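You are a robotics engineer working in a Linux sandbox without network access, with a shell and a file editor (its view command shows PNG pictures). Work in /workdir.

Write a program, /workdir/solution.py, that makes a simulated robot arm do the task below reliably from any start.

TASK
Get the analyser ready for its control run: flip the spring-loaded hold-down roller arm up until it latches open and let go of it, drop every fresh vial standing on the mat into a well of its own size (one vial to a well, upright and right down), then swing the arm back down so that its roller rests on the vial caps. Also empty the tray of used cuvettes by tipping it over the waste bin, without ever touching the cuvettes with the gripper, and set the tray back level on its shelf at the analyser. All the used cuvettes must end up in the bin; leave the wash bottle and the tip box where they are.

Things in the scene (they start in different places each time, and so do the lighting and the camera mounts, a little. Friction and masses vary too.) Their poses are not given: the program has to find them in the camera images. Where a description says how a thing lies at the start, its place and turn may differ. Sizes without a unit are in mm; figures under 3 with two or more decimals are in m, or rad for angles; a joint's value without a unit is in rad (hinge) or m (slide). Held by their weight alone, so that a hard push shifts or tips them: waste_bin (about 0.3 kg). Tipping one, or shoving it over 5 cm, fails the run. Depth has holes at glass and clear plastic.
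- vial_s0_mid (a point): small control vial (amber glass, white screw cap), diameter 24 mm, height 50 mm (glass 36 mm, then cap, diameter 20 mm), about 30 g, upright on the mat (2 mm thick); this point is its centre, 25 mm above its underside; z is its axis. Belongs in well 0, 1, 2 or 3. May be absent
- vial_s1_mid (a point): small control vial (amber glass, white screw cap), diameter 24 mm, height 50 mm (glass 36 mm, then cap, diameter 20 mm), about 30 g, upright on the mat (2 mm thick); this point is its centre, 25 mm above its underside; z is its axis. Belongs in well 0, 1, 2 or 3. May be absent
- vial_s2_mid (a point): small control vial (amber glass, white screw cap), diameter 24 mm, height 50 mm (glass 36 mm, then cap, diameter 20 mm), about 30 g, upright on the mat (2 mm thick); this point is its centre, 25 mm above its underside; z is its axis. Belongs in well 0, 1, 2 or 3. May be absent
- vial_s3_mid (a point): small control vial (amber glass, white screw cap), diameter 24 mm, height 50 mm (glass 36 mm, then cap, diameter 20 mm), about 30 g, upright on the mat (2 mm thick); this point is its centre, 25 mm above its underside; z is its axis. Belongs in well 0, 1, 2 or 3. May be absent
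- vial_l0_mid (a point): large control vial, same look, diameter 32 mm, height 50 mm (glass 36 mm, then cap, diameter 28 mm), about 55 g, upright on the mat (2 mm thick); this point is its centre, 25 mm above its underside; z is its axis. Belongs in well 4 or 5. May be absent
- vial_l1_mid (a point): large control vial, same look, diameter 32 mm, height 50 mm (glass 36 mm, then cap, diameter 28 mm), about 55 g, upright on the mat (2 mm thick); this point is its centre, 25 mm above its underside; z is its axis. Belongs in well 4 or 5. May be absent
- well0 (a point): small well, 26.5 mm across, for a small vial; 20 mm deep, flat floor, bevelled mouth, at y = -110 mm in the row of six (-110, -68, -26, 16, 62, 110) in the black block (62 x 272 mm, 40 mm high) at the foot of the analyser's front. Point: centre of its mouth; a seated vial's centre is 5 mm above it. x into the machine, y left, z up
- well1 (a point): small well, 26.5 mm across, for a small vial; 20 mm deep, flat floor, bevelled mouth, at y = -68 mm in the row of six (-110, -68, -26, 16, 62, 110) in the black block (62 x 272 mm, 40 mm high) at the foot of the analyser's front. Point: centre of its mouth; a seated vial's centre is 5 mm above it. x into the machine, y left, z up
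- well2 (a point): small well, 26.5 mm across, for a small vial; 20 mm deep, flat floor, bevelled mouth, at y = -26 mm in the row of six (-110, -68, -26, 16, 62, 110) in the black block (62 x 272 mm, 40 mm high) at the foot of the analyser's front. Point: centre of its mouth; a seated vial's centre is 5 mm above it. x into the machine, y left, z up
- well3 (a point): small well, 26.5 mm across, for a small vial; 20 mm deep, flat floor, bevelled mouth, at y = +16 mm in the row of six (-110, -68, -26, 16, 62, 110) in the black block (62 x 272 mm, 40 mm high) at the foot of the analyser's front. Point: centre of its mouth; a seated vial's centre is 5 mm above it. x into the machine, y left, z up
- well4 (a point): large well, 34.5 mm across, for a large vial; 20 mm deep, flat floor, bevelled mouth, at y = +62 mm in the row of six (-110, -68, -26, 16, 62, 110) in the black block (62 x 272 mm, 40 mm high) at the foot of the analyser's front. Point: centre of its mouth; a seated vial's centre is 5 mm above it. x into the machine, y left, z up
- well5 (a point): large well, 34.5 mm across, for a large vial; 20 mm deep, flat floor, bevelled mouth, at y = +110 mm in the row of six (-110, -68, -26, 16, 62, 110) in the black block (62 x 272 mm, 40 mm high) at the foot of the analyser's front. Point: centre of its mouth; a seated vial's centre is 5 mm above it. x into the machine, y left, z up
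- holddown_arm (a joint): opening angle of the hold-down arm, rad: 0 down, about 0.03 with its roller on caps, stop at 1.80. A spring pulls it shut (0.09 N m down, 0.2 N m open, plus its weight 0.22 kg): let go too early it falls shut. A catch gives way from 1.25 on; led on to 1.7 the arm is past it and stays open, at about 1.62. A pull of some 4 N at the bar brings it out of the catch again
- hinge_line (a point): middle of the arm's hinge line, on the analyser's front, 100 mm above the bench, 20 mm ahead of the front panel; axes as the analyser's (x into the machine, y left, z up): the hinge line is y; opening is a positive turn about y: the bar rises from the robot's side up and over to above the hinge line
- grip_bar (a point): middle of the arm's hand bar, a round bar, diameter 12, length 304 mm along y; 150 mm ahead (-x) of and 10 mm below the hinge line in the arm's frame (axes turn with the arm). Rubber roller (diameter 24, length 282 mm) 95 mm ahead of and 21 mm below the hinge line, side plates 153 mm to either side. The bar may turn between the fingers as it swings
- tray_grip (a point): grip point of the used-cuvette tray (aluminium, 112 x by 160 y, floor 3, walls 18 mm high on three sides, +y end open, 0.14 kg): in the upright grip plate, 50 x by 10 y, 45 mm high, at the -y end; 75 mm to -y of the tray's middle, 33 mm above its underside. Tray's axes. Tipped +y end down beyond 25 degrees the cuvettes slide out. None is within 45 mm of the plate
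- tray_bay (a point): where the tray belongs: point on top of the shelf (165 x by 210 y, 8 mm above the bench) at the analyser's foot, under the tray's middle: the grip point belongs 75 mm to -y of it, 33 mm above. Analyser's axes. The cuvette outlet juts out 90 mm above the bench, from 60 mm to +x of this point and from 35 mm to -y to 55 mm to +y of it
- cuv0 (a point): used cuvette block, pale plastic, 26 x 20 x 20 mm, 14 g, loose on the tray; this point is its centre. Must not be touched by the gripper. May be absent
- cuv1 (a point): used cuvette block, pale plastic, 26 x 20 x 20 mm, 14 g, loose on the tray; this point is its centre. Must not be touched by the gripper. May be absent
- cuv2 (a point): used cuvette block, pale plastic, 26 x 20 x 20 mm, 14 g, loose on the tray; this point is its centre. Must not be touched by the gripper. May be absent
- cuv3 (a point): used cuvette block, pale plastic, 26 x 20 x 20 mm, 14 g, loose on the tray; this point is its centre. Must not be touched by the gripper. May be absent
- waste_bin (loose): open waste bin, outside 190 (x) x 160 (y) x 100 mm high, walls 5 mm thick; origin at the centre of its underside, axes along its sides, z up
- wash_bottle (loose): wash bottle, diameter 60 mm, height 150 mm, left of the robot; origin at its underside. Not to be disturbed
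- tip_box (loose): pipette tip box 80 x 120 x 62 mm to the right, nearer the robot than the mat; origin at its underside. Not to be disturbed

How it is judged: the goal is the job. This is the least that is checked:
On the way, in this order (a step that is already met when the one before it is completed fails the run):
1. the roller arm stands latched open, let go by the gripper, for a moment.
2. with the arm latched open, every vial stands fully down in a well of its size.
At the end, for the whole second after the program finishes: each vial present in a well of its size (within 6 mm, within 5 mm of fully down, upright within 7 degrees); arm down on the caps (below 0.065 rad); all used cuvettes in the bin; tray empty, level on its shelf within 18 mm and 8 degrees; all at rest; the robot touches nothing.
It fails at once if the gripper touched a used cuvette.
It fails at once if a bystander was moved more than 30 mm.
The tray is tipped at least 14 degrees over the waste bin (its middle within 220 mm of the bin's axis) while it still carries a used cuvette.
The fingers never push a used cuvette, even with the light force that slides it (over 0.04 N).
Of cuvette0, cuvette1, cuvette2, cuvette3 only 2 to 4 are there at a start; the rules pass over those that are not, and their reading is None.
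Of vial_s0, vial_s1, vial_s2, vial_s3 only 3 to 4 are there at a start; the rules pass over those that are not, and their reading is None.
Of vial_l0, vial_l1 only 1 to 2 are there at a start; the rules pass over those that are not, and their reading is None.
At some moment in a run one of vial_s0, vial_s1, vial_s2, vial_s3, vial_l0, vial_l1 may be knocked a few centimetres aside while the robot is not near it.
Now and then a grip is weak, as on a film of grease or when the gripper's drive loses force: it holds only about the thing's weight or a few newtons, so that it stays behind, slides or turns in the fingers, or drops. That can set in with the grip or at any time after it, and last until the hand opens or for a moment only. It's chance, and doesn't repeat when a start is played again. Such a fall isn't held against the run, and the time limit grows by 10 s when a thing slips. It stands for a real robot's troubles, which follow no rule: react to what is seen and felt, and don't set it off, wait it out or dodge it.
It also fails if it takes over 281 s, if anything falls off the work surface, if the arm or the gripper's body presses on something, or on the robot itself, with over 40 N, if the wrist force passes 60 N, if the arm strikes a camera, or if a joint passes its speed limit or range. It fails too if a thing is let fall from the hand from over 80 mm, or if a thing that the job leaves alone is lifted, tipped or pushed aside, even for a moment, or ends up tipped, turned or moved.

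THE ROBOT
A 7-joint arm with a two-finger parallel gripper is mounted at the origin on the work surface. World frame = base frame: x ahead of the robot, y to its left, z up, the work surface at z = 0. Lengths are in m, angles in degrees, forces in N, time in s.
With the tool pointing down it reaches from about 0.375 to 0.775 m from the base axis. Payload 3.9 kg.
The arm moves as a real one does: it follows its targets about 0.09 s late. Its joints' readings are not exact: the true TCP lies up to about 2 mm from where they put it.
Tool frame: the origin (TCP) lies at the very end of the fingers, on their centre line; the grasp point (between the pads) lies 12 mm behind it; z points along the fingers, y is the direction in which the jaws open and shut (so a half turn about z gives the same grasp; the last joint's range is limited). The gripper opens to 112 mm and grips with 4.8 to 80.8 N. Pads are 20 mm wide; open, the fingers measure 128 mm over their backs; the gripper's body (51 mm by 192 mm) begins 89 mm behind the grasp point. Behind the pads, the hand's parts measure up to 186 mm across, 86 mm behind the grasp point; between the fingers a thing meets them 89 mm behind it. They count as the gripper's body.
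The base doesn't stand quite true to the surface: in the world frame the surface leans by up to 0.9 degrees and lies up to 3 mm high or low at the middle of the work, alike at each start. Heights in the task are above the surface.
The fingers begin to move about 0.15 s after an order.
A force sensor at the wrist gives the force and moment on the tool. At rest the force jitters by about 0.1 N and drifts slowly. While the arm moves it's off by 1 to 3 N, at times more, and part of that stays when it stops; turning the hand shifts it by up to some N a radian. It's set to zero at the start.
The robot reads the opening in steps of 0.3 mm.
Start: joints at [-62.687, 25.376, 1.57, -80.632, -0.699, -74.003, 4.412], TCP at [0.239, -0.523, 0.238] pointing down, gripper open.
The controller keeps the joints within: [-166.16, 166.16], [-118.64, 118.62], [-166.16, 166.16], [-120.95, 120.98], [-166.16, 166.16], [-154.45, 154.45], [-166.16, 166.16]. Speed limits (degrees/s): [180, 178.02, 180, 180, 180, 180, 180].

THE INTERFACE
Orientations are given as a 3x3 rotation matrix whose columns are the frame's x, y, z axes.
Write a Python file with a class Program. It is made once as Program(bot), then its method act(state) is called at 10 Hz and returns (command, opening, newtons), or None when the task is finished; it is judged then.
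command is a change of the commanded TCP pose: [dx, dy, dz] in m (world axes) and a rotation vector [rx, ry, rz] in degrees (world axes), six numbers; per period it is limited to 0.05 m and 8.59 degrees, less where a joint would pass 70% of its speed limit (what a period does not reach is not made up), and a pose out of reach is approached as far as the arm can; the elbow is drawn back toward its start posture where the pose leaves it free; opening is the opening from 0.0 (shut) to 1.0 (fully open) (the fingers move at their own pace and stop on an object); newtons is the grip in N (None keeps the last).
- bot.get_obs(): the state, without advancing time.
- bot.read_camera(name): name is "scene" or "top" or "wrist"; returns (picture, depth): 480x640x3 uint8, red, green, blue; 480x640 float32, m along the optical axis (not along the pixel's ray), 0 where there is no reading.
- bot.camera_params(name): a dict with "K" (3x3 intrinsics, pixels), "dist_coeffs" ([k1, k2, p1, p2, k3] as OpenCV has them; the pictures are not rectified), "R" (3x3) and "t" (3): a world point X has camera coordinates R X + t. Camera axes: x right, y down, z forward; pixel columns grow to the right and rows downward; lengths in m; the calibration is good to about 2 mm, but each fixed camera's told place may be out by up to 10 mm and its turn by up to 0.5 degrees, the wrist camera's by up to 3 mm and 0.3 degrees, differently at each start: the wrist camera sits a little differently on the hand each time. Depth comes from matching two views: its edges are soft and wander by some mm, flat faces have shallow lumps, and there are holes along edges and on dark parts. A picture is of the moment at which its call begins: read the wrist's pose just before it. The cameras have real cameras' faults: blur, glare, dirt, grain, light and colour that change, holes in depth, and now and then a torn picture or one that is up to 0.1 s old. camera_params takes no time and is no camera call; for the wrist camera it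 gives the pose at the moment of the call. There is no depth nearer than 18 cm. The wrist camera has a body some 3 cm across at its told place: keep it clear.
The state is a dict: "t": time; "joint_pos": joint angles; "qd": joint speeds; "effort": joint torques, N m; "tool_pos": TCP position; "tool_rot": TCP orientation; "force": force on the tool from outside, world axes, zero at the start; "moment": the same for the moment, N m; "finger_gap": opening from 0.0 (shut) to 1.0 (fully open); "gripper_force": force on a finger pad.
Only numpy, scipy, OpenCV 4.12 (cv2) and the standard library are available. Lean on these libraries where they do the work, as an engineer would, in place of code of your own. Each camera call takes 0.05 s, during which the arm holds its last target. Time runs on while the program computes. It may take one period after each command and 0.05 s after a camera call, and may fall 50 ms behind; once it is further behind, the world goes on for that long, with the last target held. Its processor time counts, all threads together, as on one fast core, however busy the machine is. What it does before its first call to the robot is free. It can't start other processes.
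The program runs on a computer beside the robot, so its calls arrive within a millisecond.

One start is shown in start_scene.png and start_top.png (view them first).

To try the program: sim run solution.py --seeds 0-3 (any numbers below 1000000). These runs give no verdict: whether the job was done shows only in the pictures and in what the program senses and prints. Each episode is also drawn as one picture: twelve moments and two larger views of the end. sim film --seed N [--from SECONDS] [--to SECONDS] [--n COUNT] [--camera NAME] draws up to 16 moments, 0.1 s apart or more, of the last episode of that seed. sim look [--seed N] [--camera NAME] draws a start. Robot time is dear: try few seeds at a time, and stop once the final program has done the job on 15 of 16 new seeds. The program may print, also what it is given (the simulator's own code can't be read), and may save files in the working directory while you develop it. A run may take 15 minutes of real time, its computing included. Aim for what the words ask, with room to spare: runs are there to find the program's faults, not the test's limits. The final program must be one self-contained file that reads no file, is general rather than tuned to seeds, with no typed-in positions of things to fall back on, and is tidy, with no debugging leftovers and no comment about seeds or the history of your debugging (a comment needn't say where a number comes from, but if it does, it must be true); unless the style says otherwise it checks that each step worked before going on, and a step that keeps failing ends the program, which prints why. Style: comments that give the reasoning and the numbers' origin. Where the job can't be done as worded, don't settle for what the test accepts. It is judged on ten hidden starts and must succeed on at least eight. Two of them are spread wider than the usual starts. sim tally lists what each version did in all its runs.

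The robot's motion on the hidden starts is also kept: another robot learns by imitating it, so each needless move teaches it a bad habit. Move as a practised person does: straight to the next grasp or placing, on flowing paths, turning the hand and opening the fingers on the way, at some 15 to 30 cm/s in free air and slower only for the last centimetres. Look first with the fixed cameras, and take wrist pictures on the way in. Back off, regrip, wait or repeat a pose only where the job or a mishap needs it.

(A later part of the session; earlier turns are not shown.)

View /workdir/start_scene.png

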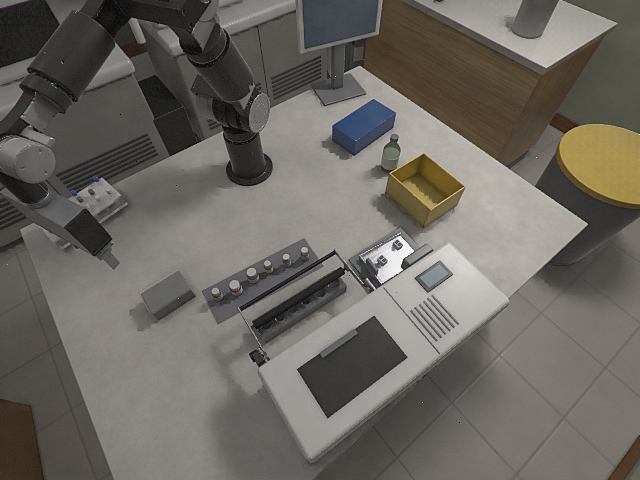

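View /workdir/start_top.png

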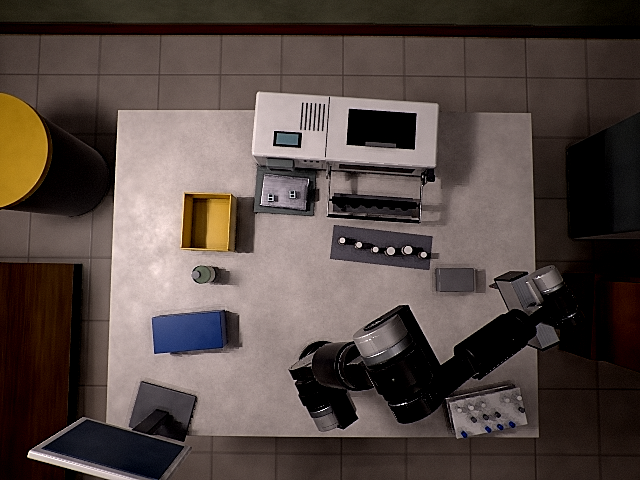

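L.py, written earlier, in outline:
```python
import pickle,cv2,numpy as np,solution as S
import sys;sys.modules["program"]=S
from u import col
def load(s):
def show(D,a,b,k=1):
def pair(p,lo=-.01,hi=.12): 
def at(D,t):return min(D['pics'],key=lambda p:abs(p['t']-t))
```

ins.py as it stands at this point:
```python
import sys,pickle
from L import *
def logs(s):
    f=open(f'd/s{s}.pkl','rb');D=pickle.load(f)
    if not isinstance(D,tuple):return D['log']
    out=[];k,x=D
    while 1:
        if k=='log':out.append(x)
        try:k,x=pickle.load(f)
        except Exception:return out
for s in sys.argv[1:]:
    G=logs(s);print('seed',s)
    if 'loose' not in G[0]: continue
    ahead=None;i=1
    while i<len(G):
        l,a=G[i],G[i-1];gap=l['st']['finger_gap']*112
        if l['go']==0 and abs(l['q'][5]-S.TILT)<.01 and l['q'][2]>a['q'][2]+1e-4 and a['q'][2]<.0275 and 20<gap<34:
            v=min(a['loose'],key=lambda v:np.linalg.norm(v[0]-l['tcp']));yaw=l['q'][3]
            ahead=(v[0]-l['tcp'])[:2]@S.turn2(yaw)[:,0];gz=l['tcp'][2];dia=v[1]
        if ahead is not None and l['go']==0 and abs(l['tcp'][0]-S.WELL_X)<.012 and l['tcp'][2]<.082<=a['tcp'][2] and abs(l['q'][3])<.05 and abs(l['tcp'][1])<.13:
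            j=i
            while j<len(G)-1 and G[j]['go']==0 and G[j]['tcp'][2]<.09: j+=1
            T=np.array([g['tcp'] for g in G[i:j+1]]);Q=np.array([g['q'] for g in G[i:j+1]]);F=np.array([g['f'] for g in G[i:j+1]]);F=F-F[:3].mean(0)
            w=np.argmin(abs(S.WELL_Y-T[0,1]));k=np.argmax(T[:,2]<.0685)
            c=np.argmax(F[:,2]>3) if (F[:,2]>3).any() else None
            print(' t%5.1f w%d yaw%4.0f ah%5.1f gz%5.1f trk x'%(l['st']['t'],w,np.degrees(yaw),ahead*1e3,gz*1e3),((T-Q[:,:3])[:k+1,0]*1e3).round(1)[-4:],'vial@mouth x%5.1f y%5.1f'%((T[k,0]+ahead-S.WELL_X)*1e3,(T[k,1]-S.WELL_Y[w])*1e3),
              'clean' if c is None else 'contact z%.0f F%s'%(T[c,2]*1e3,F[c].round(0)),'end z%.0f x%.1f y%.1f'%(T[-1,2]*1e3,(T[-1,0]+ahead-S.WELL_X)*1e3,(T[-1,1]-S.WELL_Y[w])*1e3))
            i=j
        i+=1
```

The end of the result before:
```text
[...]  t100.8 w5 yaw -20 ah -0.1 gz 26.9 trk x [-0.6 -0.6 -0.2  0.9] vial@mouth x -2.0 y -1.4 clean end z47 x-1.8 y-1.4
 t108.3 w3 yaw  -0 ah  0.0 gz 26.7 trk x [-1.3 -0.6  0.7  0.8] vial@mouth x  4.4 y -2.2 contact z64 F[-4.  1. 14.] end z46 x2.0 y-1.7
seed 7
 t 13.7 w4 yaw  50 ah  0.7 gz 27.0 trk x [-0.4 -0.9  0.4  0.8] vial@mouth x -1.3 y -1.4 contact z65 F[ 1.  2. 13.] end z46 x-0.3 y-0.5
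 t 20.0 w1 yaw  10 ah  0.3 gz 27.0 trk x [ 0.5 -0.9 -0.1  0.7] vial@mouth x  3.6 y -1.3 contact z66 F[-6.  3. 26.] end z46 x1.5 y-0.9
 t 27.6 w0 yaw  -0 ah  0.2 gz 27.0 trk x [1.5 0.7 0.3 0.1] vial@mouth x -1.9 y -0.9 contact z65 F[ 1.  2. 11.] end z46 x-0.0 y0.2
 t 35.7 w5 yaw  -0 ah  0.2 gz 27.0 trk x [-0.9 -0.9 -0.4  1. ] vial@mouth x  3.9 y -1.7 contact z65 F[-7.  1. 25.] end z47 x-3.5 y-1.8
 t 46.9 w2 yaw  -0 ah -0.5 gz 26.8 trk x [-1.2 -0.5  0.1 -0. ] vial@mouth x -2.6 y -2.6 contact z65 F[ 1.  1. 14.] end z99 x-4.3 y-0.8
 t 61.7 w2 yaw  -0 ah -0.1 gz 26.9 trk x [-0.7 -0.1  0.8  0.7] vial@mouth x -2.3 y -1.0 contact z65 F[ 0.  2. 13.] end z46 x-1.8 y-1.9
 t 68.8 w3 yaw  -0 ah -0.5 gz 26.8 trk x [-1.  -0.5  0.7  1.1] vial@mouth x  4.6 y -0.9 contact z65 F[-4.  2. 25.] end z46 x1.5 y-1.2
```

```bash
cd /workdir && cat > mom.py <<'E'
import sys
from L import *
src=open('ins.py').read().split('for s in sys')[0];exec(src)
for s in sys.argv[1:]:
    D=load(s);G=D['log'];print('seed',s)
    for i in range(6,len(G)-3):
        l=G[i]
        if l['go']==0 and abs(l['tcp'][0]-S.WELL_X)<.012 and abs(l['q'][3])<.05 and abs(l['tcp'][1])<.13 and .05<l['tcp'][2]<.075 and G[i-4]['tcp'][2]>l['tcp'][2]+.005:
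            f=l['f']-G[i-2]['f']
            if f[2]>3 and G[i-1]['f'][2]-G[i-3]['f'][2]<=3 and G[i-2]['f'][2]<4:
                R=at(D,l['st']['t'])['F'].rot
                o=''
                for k in (0,1,2):
                    f=G[i+k]['f']-G[i-2]['f'];m=(G[i+k]['st']['moment']-G[i-2]['st']['moment'])@R
                    o+=' F%s M%s'%(f.round(1),(m*1e3).round(0))
                w=np.argmin(abs(S.WELL_Y-l['tcp'][1]))
                print('%5.1f w%d x%5.1f y%5.1f z%.0f g%d'%(l['st']['t'],w,(G[i-1]['tcp'][0]-S.WELL_X)*1e3,(G[i-1]['tcp'][1]-S.WELL_Y[w])*1e3,l['tcp'][2]*1e3,l['grip'][0]),o)
E
python3 mom.py 6 7; python3 -c "
from L import *
D=load(7);show(D,13.6,15.2);print();show(D,27.8,30.6);print();show(D,35.8,41.3)"
```

```text
seed 6
 14.1 w1 x -2.1 y -1.3 z65 g45  F[ 0.4  2.7 14.8] M[ 554. -552.   78.] F[ 1.1  3.3 17.7] M[ 618. -772.   75.] F[ 0.8  2.3 17.2] M[ 428. -719.   59.]
 16.0 w1 x -3.3 y  0.7 z64 g45  F[-0.1  1.7 30.5] M[  805. -1028.    58.] F[-0.1 -1.2 24.6] M[-114. -839.  -45.] F[ 0.3 -1.7 24.2] M[-282. -870.  -55.]
 17.9 w1 x -4.2 y  2.1 z64 g45  F[-4.   3.1 37.5] M[1178. -499.  164.] F[-4.3  2.3 37.2] M[ 831. -430.   76.] F[-4.5  2.1 36.8] M[ 852. -411.   97.]
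 28.4 w1 x -1.7 y -1.3 z65 g45  F[ 0.5  2.3 13. ] M[ 588. -562.   76.] F[ 0.9  0.9 12.6] M[ 334. -677.   59.] F[ 0.6 -0.6 -0.4] M[ -26. -218.   17.]
 34.6 w0 x  3.3 y -1.2 z65 g45  F[-9.5  4.8 29.8] M[1207.  716.  242.] F[-12.2   6.7  39. ] M[1690.  983.  358.] F[-13.7   6.7  43.8] M[1717. 1074.  360.]
 42.4 w2 x -1.6 y -1.0 z65 g15  F[2.1 1.8 7.8] M[ 422. -676.   51.] F[ 0.2  0.2 -0.9] M[-3. 28.  5.] F[ 0.6 -0.   0.4] M[ 12. -34.  16.]
 49.4 w4 x  4.4 y -1.3 z64 g15  F[-5.   0.7 15.9] M[186. 406.  17.] F[-7.5 -0.6 24.1] M[-179.  556.  -54.] F[-6.3  0.6 23.7] M[254. 349.  54.]
 51.4 w4 x  1.1 y -1.9 z61 g15  F[-12.4  -1.2  30.8] M[-124. 1410.  -54.] F[-11.9  -0.3  29. ] M[  24. 1442.   36.] F[-11.9  -0.4  28.8] M[  58. 1420.   26.]
 53.6 w4 x  0.4 y -2.3 z58 g15  F[-10.6  -1.6  27. ] M[-241. 1197. -100.] F[-11.   -2.2  26.2] M[-378. 1231. -140.] F[-10.5  -1.5  26.2] M[-152. 1173. -103.]
 66.1 w4 x  4.7 y -2.2 z63 g15  F[-9.2  2.3 27.3] M[402. 787.  52.] F[-7.8  2.  25.4] M[417. 589.  57.] F[-5.9  1.3 20.5] M[221. 355.  -5.]
 68.1 w4 x  1.7 y -1.0 z60 g15  F[-8.1  0.6 22.4] M[ 45. 971.  -7.] F[-11.1   0.3  27.1] M[ -84. 1276.  -45.] F[-10.5   0.   27. ] M[-107. 1271.  -44.]
 70.3 w4 x  0.9 y -1.5 z58 g15  F[-9.   0.7 26.8] M[ 61. 915.  13.] F[-9.5  1.3 25.2] M[259. 948.  63.] F[-8.3  1.2 25. ] M[275. 825.  81.]
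 84.2 w4 x  3.8 y -1.4 z64 g15  F[-3.8  1.5 11.1] M[118. 300.  41.] F[-5.1  1.8 18.3] M[360. 302.  72.] F[-2.4  0.8 11.4] M[ 77. -38.  -1.]
 86.1 w4 x  0.2 y -1.0 z63 g15  F[-8.4  0.4 18.4] M[ 214. 1051.   45.] F[-9.5  1.3 19. ] M[ 304. 1184.   87.] F[-7.4  0.3 15.9] M[128. 875.  36.]
 88.1 w4 x -1.4 y -1.0 z60 g15  F[-11.9   0.2  20.6] M[ 129. 1693.   27.] F[-1.  -0.5 -1.1] M[-129.  455.  -19.] F[-2.4 -0.6  0.8] M[-252.  564.  -38.]
108.8 w3 x  4.4 y -2.2 z64 g45  F[-3.5  0.8 13.7] M[-69. 240. -17.] F[-6.9  3.5 26.1] M[764. 550. 160.] F[-5.7  2.6 23.5] M[553. 350. 118.]
seed 7
 14.1 w4 x -2.0 y -1.4 z65 g45  F[ 0.3  2.  13.6] M[ 379. -469.   55.] F[ 0.3  1.  14.9] M[ 209. -546.   26.] F[-0.7  0.1 13.8] M[ -33. -389.   -4.]
 20.5 w1 x  3.3 y -1.3 z66 g45  F[-5.9  2.7 25.5] M[723. 137. 134.] F[-9.8  5.1 40.6] M[1395.  320.  266.] F[-7.5  4.2 35.6] M[1072.   84.  196.]
 28.1 w0 x -2.1 y -0.9 z65 g15  F[ 1.5  2.4 11.5] M[ 375. -776.   41.] F[ 1.6  1.9 10.9] M[ 251. -787.   36.] F[ 1.8  1.7 10.5] M[ 149. -766.   25.]
 36.2 w5 x  3.7 y -1.7 z65 g15  F[-6.5  1.2 25.8] M[334. 447.  66.] F[-4.5  2.3 24.6] M[563. 103.  80.] F[-3.8  3.4 23.2] M[820.   0. 146.]
 38.1 w5 x  0.1 y -0.6 z63 g15  F[-3.1 -0.2 11.1] M[-48. 183.  12.] F[-4.6  1.3 15.6] M[434. 368.  65.] F[-4.7  0.  16.5] M[124. 394.   9.]
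 40.1 w5 x -1.4 y -1.6 z60 g15  F[-6.3  1.1 19. ] M[428. 837.  84.] F[-8.4  1.5 21.7] M[ 416. 1126.   39.] F[-7.9  1.5 22.1] M[ 466. 1024.   34.]
 47.4 w2 x -2.1 y -2.6 z65 g45  F[ 0.3  1.4 13.3] M[ 300. -378.   33.] F[-0.4  1.  14.9] M[ 219. -315.   40.] F[-0.3  1.3 14.7] M[ 246. -343.   54.]
 49.3 w2 x -2.0 y  0.4 z64 g45  F[ 0.8  2.4 28.1] M[ 746. -899.   18.] F[ 0.9 -0.1 23.7] M[  68. -726.  -27.] F[ 0.7 -0.7 22.4] M[ -16. -642.  -40.]
 51.2 w2 x -2.5 y  1.6 z64 g45  F[-3.7  2.8 33.4] M[1052. -391.  109.] F[-0.8 -2.2 22.2] M[-533. -639. -152.] F[-0.1 -6.1 22.4] M[-1392.  -786.  -282.]
 62.2 w2 x -2.2 y -1.0 z65 g45  F[ 0.2  1.9 12.4] M[ 594. -408.   60.] F[-0.5 -0.9 -0.3] M[-14.  46. -15.] F[ 1. -1.  0.] M[-103. -276.  -25.]
 69.3 w3 x  5.1 y -0.9 z65 g45  F[-4.7  2.2 24.5] M[553.  14. 107.] F[-6.1  3.9 27.6] M[948. 161. 178.] F[-5.7  4.9 26.6] M[1178.  118.  247.]
13.62 [-96.3  61.4  83. ] [ -3.2  -0.4 -10. ] [-0.  0. 10.] F [-2.3  1.4 -1.8] gap 30.8 gf 45.0 [   1   30   -9 -102    9  -39  -10]
13.72 [-98.5  61.8  78. ] [ 0.4 -0.8 -8. ] [-0.  0. 10.] F [-3.3  0.9 -1.4] gap 30.8 gf 45.0 [   1   30   -9 -102    9  -38  -10]
13.82 [-98.2  61.2  74.7] [ 0.9 -0.2 -7.7] [-0.  0. 10.] F [-2.3  0.8 -0.2] gap 30.8 gf 45.0 [   1   31   -9 -102    9  -38  -10]
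13.92 [-97.2  60.8  71.1] [-0.4  0.2 -7.1] [-0.  0. 10.] F [-2.2  0.9 -1.1] gap 30.8 gf 45.0 [   1   31   -8 -102    9  -37  -10]
14.02 [-97.   60.6  67.4] [-0.8  0.4 -6.4] [-0.  0. 10.] F [-2.1  0.9 -1.2] gap 30.8 gf 45.0 [   0   31   -8 -103    9  -37  -10]
14.12 [-95.6  60.5  65.2] [-2.2  1.1 -1. ] [-0.  0. 10.] F [-2.   2.9 12.5] gap 30.8 gf 45.0 [   0   31   -8 -103    9  -36  -10]
14.22 [-94.6  60.5  64.5] [-3.   1.7 -1. ] [-0.  0. 10.] F [-2.   2.  13.9] gap 30.8 gf 45.0 [   0   32   -8 -103    9  -36  -10]
14.32 [-94.5  60.5  64.5] [-3.   2.3 -1. ] [-0.  0. 10.] F [-2.9  1.  12.7] gap 30.8 gf 45.0 [   0   32   -7 -103    8  -36  -10]
14.42 [-96.   61.3  63.3] [-1.6  1.5 -2.8] [-0.  0. 10.] F [-2.9  1.  -1.7] gap 30.8 gf 45.0 [   0   32   -7 -103    8  -36  -10]
14.52 [-96.6  61.8  62.7] [-1.   1.  -5.2] [-0.  0. 10.] F [-0.1 -1.1 -0. ] gap 30.8 gf 45.0 [   0   32   -7 -103    8  -36   -9]
14.62 [-96.7  61.8  61.5] [-0.9  1.  -7.1] [-0.  0. 10.] F [ 0.1 -1.3  0.1] gap 30.8 gf 45.0 [   0   32   -7 -103    8  -36   -9]
14.72 [-96.6  61.8  58.7] [-0.6  0.8 -8.7] [-0.  0. 10.] F [ 0.8 -1.9  0.7] gap 30.8 gf 45.0 [   0   32   -7 -103    8  -35   -9]
14.82 [-96.5  61.7  55. ] [-0.4  0.7 -9. ] [-0.  0. 10.] F [ 1.4 -2.3  1.3] gap 30.8 gf 45.0 [   0   32   -7 -103    8  -35   -9]
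14.92 [-96.3  61.7  50.4] [-0.2  0.6 -4.4] [-0.  0. 10.] F [ 2.  -2.3  1.8] gap 30.8 gf 45.0 [  -1   32   -6 -104    8  -34   -9]
15.02 [-96.2  61.6  46.9] [-0.3  0.7 -0.9] [-0.  0. 10.] F [ 2.  -2.5  0.4] gap 30.8 gf 45.0 [  -1   33   -6 -104    8  -34   -9]
15.12 [-96.   61.5  46.5] [-0.5  0.7 -0.5] [-0.  0. 10.] F [ 0.8 -1.5  5.1] gap 30.8 gf 45.0 [  -1   33   -6 -104    8  -34   -9]

27.82 [ -97.  -109.7   74.4] [-0.7 -1.3 -7.4] [-0.  0. 10.] F [-2.3  0.7  0.2] gap 23.5 gf 15.0 [-22  34  -2 -95   7 -42 -26]
27.92 [ -97.1 -110.5   70.9] [-0.3 -0.5 -6.9] [-0.  0. 10.] F [-2.5  0.3 -0.6] gap 23.5 gf 15.0 [-23  34  -1 -95   7 -42 -26]
28.02 [ -97.1 -110.9   67.4] [-0.1 -0.1 -6.4] [-0.  0. 10.] F [-2.2  0.8 -0.4] gap 23.5 gf 15.0 [-23  34  -1 -96   7 -41 -26]
28.12 [ -95.4 -111.5   65.1] [-1.4  0.9 -1. ] [-0.  0. 10.] F [-1.   2.7 10.9] gap 23.5 gf 15.0 [-23  35  -1 -96   7 -41 -26]
28.22 [ -94.3 -111.7   64.2] [-2.2  1.6 -1. ] [-0.  0. 10.] F [-0.9  2.2 10.4] gap 23.5 gf 15.0 [-23  35  -1 -96   7 -41 -26]
28.32 [ -94.2 -111.6   64.2] [-1.9  2.  -1. ] [-0.  0. 10.] F [-0.7  2.  10. ] gap 23.5 gf 15.0 [-23  35  -1 -96   7 -41 -26]
28.42 [ -94.1 -111.5   64.2] [-1.6  2.4 -1. ] [-0.  0. 10.] F [-0.9  1.1  9.2] gap 23.5 gf 15.0 [-23  35  -1 -96   7 -41 -26]
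28.52 [ -94.  -111.4   64.1] [-1.3  2.8 -1. ] [-0.  0. 10.] F [-1.4  0.4  8.6] gap 23.5 gf 15.0 [-23  35  -1 -96   7 -41 -26]
28.62 [ -93.9 -111.3   64.1] [-1.1  3.2 -1. ] [-0.  0. 10.] F [-1.4  0.1  8.1] gap 23.5 gf 15.0 [-23  35  -1 -96   7 -41 -26]
28.72 [ -93.8 -111.3   64.1] [-0.8  3.6 -1. ] [-0.  0. 10.] F [-1.9 -0.9  7.5] gap 23.5 gf 15.0 [-23  35  -1 -96   7 -41 -26]
28.82 [ -93.7 -111.    64.1] [-1.1  3.   2.6] [-0.  0. 10.] F [-2.  -0.5  6.8] gap 23.5 gf 15.0 [-23  35  -1 -96   7 -41 -26]
28.92 [ -93.7 -110.5   63.9] [-1.5  2.  10. ] [-0.  0. 10.] F [-2.   1.  -0.9] gap 23.5 gf 15.0 [-23  35  -1 -96   7 -41 -26]
29.02 [ -96.1 -109.6   64. ] [ 0.5  0.4 17. ] [-0.  0. 10.] F [-0.1 -4.  -2.4] gap 23.5 gf 15.0 [-23  35  -1 -96   6 -41 -26]
29.12 [ -99.  -108.    69.7] [ 3.2 -1.4 14.3] [-0.  0. 10.] F [-3.   1.6 -0.8] gap 23.5 gf 15.0 [-23  34  -1 -95   6 -42 -25]
29.22 [ -97.6 -107.9   78.5] [ 2.9 -1.5  2.5] [-0.  0. 10.] F [-2.6  1.4  0.3] gap 23.5 gf 15.0 [-23  33  -1 -95   6 -43 -25]
29.32 [ -95.9 -109.1   82.8] [ 0.9 -0.4 -4.8] [-0.  0. 10.] F [-2.4  0.8  1. ] gap 23.5 gf 15.0 [-23  33  -1 -95   6 -43 -25]
29.42 [ -95.6 -108.9   82.8] [ 0.1 -0.6 -7.8] [-0.  0. 10.] F [-2.7  1.5  0.1] gap 23.5 gf 15.0 [-23  33  -1 -95   6 -43 -25]
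29.52 [ -93.2 -110.    82.8] [ -3.9   0.5 -10.8] [-0.  0. 10.] F [-2.1  1.7  0.4] gap 23.5 gf 15.0 [-23  33   0 -95   6 -43 -25]
29.62 [ -92.8 -110.7   79.8] [ -5.6   1.2 -10.8] [-0.  0. 10.] F [-2.2  1.1  0.4] gap 23.5 gf 15.0 [-23  33   0 -95   6 -42 -25]
29.72 [ -95.8 -110.4   74.6] [-1.5  1.  -8.6] [-0.  0. 10.] F [-2.8  1.2 -0.6] gap 23.5 gf 15.0 [-23  34   0 -95   6 -42 -25]
29.82 [ -97.5 -110.3   70.4] [ 1.7  0.9 -7.4] [-0.  0. 10.] F [-2.8  1.1 -0.3] gap 23.5 gf 15.0 [-23  34   0 -96   6 -41 -25]
29.92 [ -96.7 -110.1   66.6] [ 1.5  0.6 -6.6] [-0.  0. 10.] F [-2.3  0.8 -0.6] gap 23.5 gf 15.0 [-23  34   0 -96   6 -41 -25]
30.02 [ -96.  -109.6   62.7] [ 0.8  0.2 -5.7] [-0.  0. 10.] F [-2.5  1.  -0.6] gap 23.5 gf 15.0 [-23  35   0 -96   6 -41 -25]
30.12 [ -94.9 -109.5   59.8] [-0.3  0.1 -5.8] [-0.  0. 10.] F [-2.6  1.2 -0.4] gap 23.5 gf 15.0 [-23  35   0 -96   6 -40 -25]
30.22 [ -94.5 -109.8   57.1] [-0.7  0.4 -7.6] [-0.  0. 10.] F [-2.7  0.9 -0.4] gap 23.5 gf 15.0 [-23  35   0 -96   6 -40 -25]
30.32 [ -94.7 -109.8   53.7] [-0.5  0.4 -7.7] [-0.  0. 10.] F [-2.8  0.9  0.3] gap 23.5 gf 15.0 [-23  35   0 -96   6 -40 -25]
30.42 [ -94.9 -109.8   49.4] [-0.3  0.4 -3.4] [-0.  0. 10.] F [-2.5  1.2 -0.3] gap 23.5 gf 15.0 [-23  36   0 -96   6 -39 -25]
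30.52 [ -95.2 -109.8   46.4] [ 0.   0.4 -0.4] [-0.  0. 10.] F [-2.6  0.5 -0.4] gap 23.5 gf 15.0 [-23  36   0 -96   6 -39 -25]

35.87 [-92.7 108.   74.2] [ 0.9  1.  -7.2] [-0.  0. 10.] F [-2.2  0.9 -0.3] gap 31.4 gf 15.0 [   2   29   -3 -104    2  -37    1]
35.97 [-92.2 108.   70.5] [ 0.4  1.  -6.5] [-0.  0. 10.] F [-2.9  1.2 -1.4] gap 31.4 gf 15.0 [   2   30   -3 -104    2  -36    1]
36.07 [-91.3 108.3  67.3] [-1.   0.7 -6.3] [-0.  0. 10.] F [-2.7  1.2 -1. ] gap 31.4 gf 15.0 [   2   30   -3 -104    2  -36    1]
36.17 [-91.  108.3  65. ] [-2.   0.8 -1. ] [-0.  0. 10.] F [-9.4  2.4 24.4] gap 31.4 gf 15.0 [   2   30   -3 -104    2  -36    0]
36.27 [-90.2 108.1  64.8] [-3.3  1.2 -1. ] [-0.  0. 10.] F [-7.5  3.5 23.2] gap 31.4 gf 15.0 [   2   30   -3 -104    2  -35    0]
36.37 [-90.2 108.   64.8] [-3.9  1.4 -1. ] [-0.  0. 10.] F [-6.7  4.6 21.8] gap 31.4 gf 15.0 [   2   30   -3 -104    2  -35    0]
36.47 [-91.  108.   64.4] [-3.7  1.5 -1. ] [-0.  0. 10.] F [-4.6  3.3 18.3] gap 31.4 gf 15.0 [   2   30   -3 -104    2  -35    0]
36.57 [-92.2 108.   63.7] [-3.   1.6 -1. ] [-0.  0. 10.] F [-4.5  3.1 15.9] gap 31.4 gf 15.0 [   2   30   -3 -104    2  -35    0]
36.67 [-93.  108.1  63.2] [-2.9  1.7 -1. ] [-0.  0. 10.] F [-5.   3.8 16.8] gap 31.4 gf 15.0 [   2   30   -3 -104    3  -35    0]
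36.77 [-93.8 108.1  62.6] [-2.7  1.8 -1. ] [-0.  0. 10.] F [-5.5  3.3 17. ] gap 31.4 gf 15.0 [   2   30   -3 -104    3  -35    0]
36.87 [-94.5 108.2  62. ] [-1.5  1.7  3.6] [-0.  0. 10.] F [-6.3  3.3 16.1] gap 31.4 gf 15.0 [   2   30   -3 -104    3  -35    0]
36.97 [-95.  108.2  61.7] [-0.2  1.5 11.5] [-0.  0. 10.] F [-5.2  3.1 13.6] gap 31.4 gf 15.0 [   2   30   -3 -105    3  -35    0]
37.07 [-97.2 108.   62.6] [ 2.8  1.5 18.2] [-0.  0. 10.] F [-1.3 -0.  -0.7] gap 31.4 gf 15.0 [   2   30   -3 -105    3  -36    0]
37.17 [-98.9 107.8  68.9] [ 4.9  1.6 15.1] [-0.  0. 10.] F [-2.7  0.4 -1.1] gap 31.4 gf 15.0 [   2   30   -3 -104    3  -37    0]
37.27 [-95.7 108.3  78.6] [2.8 1.2 2.4] [-0.  0. 10.] F [-2.4  0.6 -0. ] gap 31.4 gf 15.0 [   2   29   -3 -104    3  -38    0]
37.37 [-93.8 108.9  82.9] [ 0.3  0.5 -4.9] [-0.  0. 10.] F [-1.6  1.4  0.6] gap 31.4 gf 15.0 [   2   29   -3 -103    3  -38    0]
37.47 [-93.6 109.   83. ] [-0.4  0.5 -8. ] [-0.  0. 10.] F [-2.8  1.1  0.1] gap 31.4 gf 15.0 [   2   29   -3 -103    3  -38    0]
37.57 [-91.3 109.2  82.7] [ -4.3   0.3 -10.7] [-0.  0. 10.] F [-2.6  1.2 -0.7] gap 31.4 gf 15.0 [   2   29   -3 -103    3  -38    0]
37.67 [-91.1 109.2  79.2] [ -5.5   0.2 -10.2] [-0.  0. 10.] F [-2.   0.8 -0.5] gap 31.4 gf 15.0 [   2   29   -3 -104    3  -37    0]
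37.77 [-94.1 109.2  74.2] [-1.4  0.3 -8.2] [-0.  0. 10.] F [-2.3  1.7 -0.8] gap 31.4 gf 15.0 [   2   29   -3 -104    3  -37    0]
37.87 [-95.5 109.4  70.1] [ 1.5  0.  -7.1] [-0.  0. 10.] F [-2.9  1.1 -0.3] gap 31.4 gf 15.0 [   2   30   -3 -104    3  -36    0]
37.97 [-94.9 109.4  66.4] [ 1.5  0.  -6.4] [-0.  0. 10.] F [-2.7  1.1 -0.3] gap 31.4 gf 15.0 [   2   30   -3 -104    3  -36    0]
38.07 [-94.6 109.3  62.7] [ 0.6  0.1 -1. ] [-0.  0. 10.] F [-5.9  0.8 10.8] gap 31.4 gf 15.0 [   2   30   -3 -104    3  -35    0]
38.17 [-94.6 108.8  61.5] [-0.   0.7 -1. ] [-0.  0. 10.] F [-7.5  2.3 15.3] gap 31.4 gf 15.1 [   2   31   -3 -104    3  -35    0]
38.27 [-94.6 108.8  61.5] [-0.6  0.7 -1. ] [-0.  0. 10.] F [-7.6  1.1 16.2] gap 31.4 gf 15.1 [   2   31   -3 -104    3  -35    0]
38.37 [-94.4 108.8  61.5] [-1.5  0.8 -1. ] [-0.  0. 10.] F [-9.2  2.3 17.6] gap 31.4 gf 15.1 [   2   31   -3 -104    3  -35    0]
38.47 [-94.8 108.6  61.2] [-1.7  1.  -1. ] [-0.  0. 10.] F [-8.4  2.6 18.7] gap 31.4 gf 15.1 [   2   31   -3 -104    3  -35    0]
38.57 [-95.2 108.5  60.8] [-1.8  1.2 -1. ] [-0.  0. 10.] F [-8.8  2.  19.3] gap 31.4 gf 15.2 [   2   31   -3 -104    3  -35    0]
38.67 [-95.7 108.4  60.4] [-1.9  1.3 -1. ] [-0.  0. 10.] F [-6.9  1.8 16.8] gap 31.4 gf 15.2 [   3   31   -3 -105    3  -35    0]
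38.77 [-96.4 108.3  59.8] [-1.   1.3  4. ] [-0.  0. 10.] F [-6.5  1.3 15.3] gap 31.4 gf 15.2 [   3   31   -3 -105    3  -35    0]
38.87 [-96.7 108.3  59.6] [-0.   1.3 12.5] [-0.  0. 10.] F [-5.5  1.3 12.8] gap 31.4 gf 15.1 [   3   31   -3 -105    3  -35    0]
38.97 [-98.8 108.5  60.7] [ 2.6  1.1 19.6] [-0.  0. 10.] F [-2.5  0.8 -1.9] gap 31.4 gf 15.0 [   3   30   -3 -105    3  -35    0]
39.07 [-100.4  109.    68. ] [ 4.4  0.6 16. ] [-0.  0. 10.] F [-2.1  1.1 -1.2] gap 31.4 gf 15.0 [   3   30   -3 -104    3  -37    0]
39.17 [-97.5 109.4  78.4] [2.4 0.1 2.6] [-0.  0. 10.] F [-2.   1.6  0.8] gap 31.4 gf 15.0 [   3   29   -3 -104    3  -38    0]
39.27 [-95.7 109.7  83.1] [ 0.1 -0.1 -5.1] [-0.  0. 10.] F [-2.3  1.3  0.3] gap 31.4 gf 15.0 [   3   29   -3 -104    3  -38    0]
39.37 [-95.6 109.7  83.1] [-0.4 -0.1 -8.1] [-0.  0. 10.] F [-2.7  1.2 -0. ] gap 31.4 gf 15.0 [   3   29   -3 -104    3  -38    0]
39.47 [-93.3 109.6  82.8] [ -4.4  -0.1 -10.8] [-0.  0. 10.] F [-2.7  1.1 -0.1] gap 31.4 gf 15.0 [   3   29   -3 -104    3  -37    0]
39.57 [-93.4 109.4  79.1] [ -5.1   0.2 -10.1] [-0.  0. 10.] F [-2.4  1.2 -0.8] gap 31.4 gf 15.0 [   3   29   -3 -104    3  -37    0]
39.67 [-96.3 109.   74.2] [-1.   0.6 -8.2] [-0.  0. 10.] F [-2.9  0.8 -0.3] gap 31.4 gf 15.0 [   3   29   -3 -104    3  -36    0]
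39.77 [-97.5 108.7  70.2] [ 1.6  0.8 -7.2] [-0.  0. 10.] F [-2.7  0.2 -0. ] gap 31.4 gf 15.0 [   3   30   -3 -105    3  -36    0]
39.87 [-96.9 108.6  66.5] [ 1.5  1.  -6.5] [-0.  0. 10.] F [-3.2  0.9 -0.5] gap 31.4 gf 15.0 [   3   30   -3 -105    3  -36    0]
39.97 [-96.4 108.4  62.7] [ 1.   1.2 -5.7] [-0.  0. 10.] F [-2.9  1.   0. ] gap 31.4 gf 15.0 [   3   30   -3 -105    3  -35    0]
40.07 [-95.8 108.2  60.2] [-0.2  1.4 -1. ] [-0.  0. 10.] F [-9.5  2.1 18.6] gap 31.4 gf 15.3 [   3   31   -3 -105    3  -35    0]
40.17 [-96.  108.2  59.5] [-0.6  1.4 -1. ] [-0.  0. 10.] F [-11.6   2.4  21.3] gap 31.4 gf 15.3 [   3   31   -3 -105    3  -35    0]
40.27 [-96.1 108.2  59.5] [-1.1  1.5 -1. ] [-0.  0. 10.] F [-11.1   2.5  21.6] gap 31.4 gf 15.3 [   3   31   -3 -105    3  -35    0]
40.37 [-96.8 108.1  59. ] [-1.   1.6 -1. ] [-0.  0. 10.] F [-10.5   1.5  18.9] gap 31.4 gf 15.2 [   3   31   -3 -105    3  -35    0]
40.47 [-97.3 108.1  58.5] [-1.1  1.7 -1. ] [-0.  0. 10.] F [-8.9  1.4 15.5] gap 31.4 gf 15.2 [   3   31   -3 -105    3  -35    0]
40.57 [-97.8 108.   57.9] [-1.1  1.8 -1. ] [-0.  0. 10.] F [-8.4  2.1 14.7] gap 31.4 gf 15.2 [   3   31   -3 -105    3  -35    0]
40.67 [-98.6 108.1  57.2] [-1.   1.7 -1. ] [-0.  0. 10.] F [-7.5  1.6  8.9] gap 31.4 gf 15.0 [   3   31   -3 -105    3  -35    0]
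40.77 [-99.6 107.9  56.4] [-0.3  1.7 -4.7] [-0.  0. 10.] F [-6.2 -1.8  4.5] gap 31.4 gf 15.0 [   3   31   -3 -105    3  -34    0]
40.87 [-100.   108.    55.4] [ 0.   1.6 -8.2] [-0.  0. 10.] F [-4.1 -0.1 -0. ] gap 31.4 gf 14.9 [   3   31   -3 -105    3  -34    0]
40.97 [-99.9 108.2  51.6] [-0.3  1.1 -5.6] [-0.  0. 10.] F [-4.6 -1.  -0.1] gap 31.4 gf 14.9 [   3   31   -3 -106    3  -33    0]
41.07 [-99.1 108.1  48. ] [-1.1  1.2 -2. ] [-0.  0. 10.] F [-3.6 -2.6  4.6] gap 31.4 gf 15.0 [   3   31   -3 -106    3  -33    0]
41.17 [-98.8 108.2  47.2] [-1.4  1.1 -1.2] [-0.  0. 10.] F [-2.8 -3.5  4.8] gap 31.4 gf 15.0 [   3   32   -3 -106    3  -33    0]
41.27 [-98.8 108.2  47.1] [-1.4  1.1 -1.1] [-0.  0. 10.] F [-2.4 -4.5  5.4] gap 31.4 gf 15.0 [   3   32   -3 -106    3  -33    0]
```

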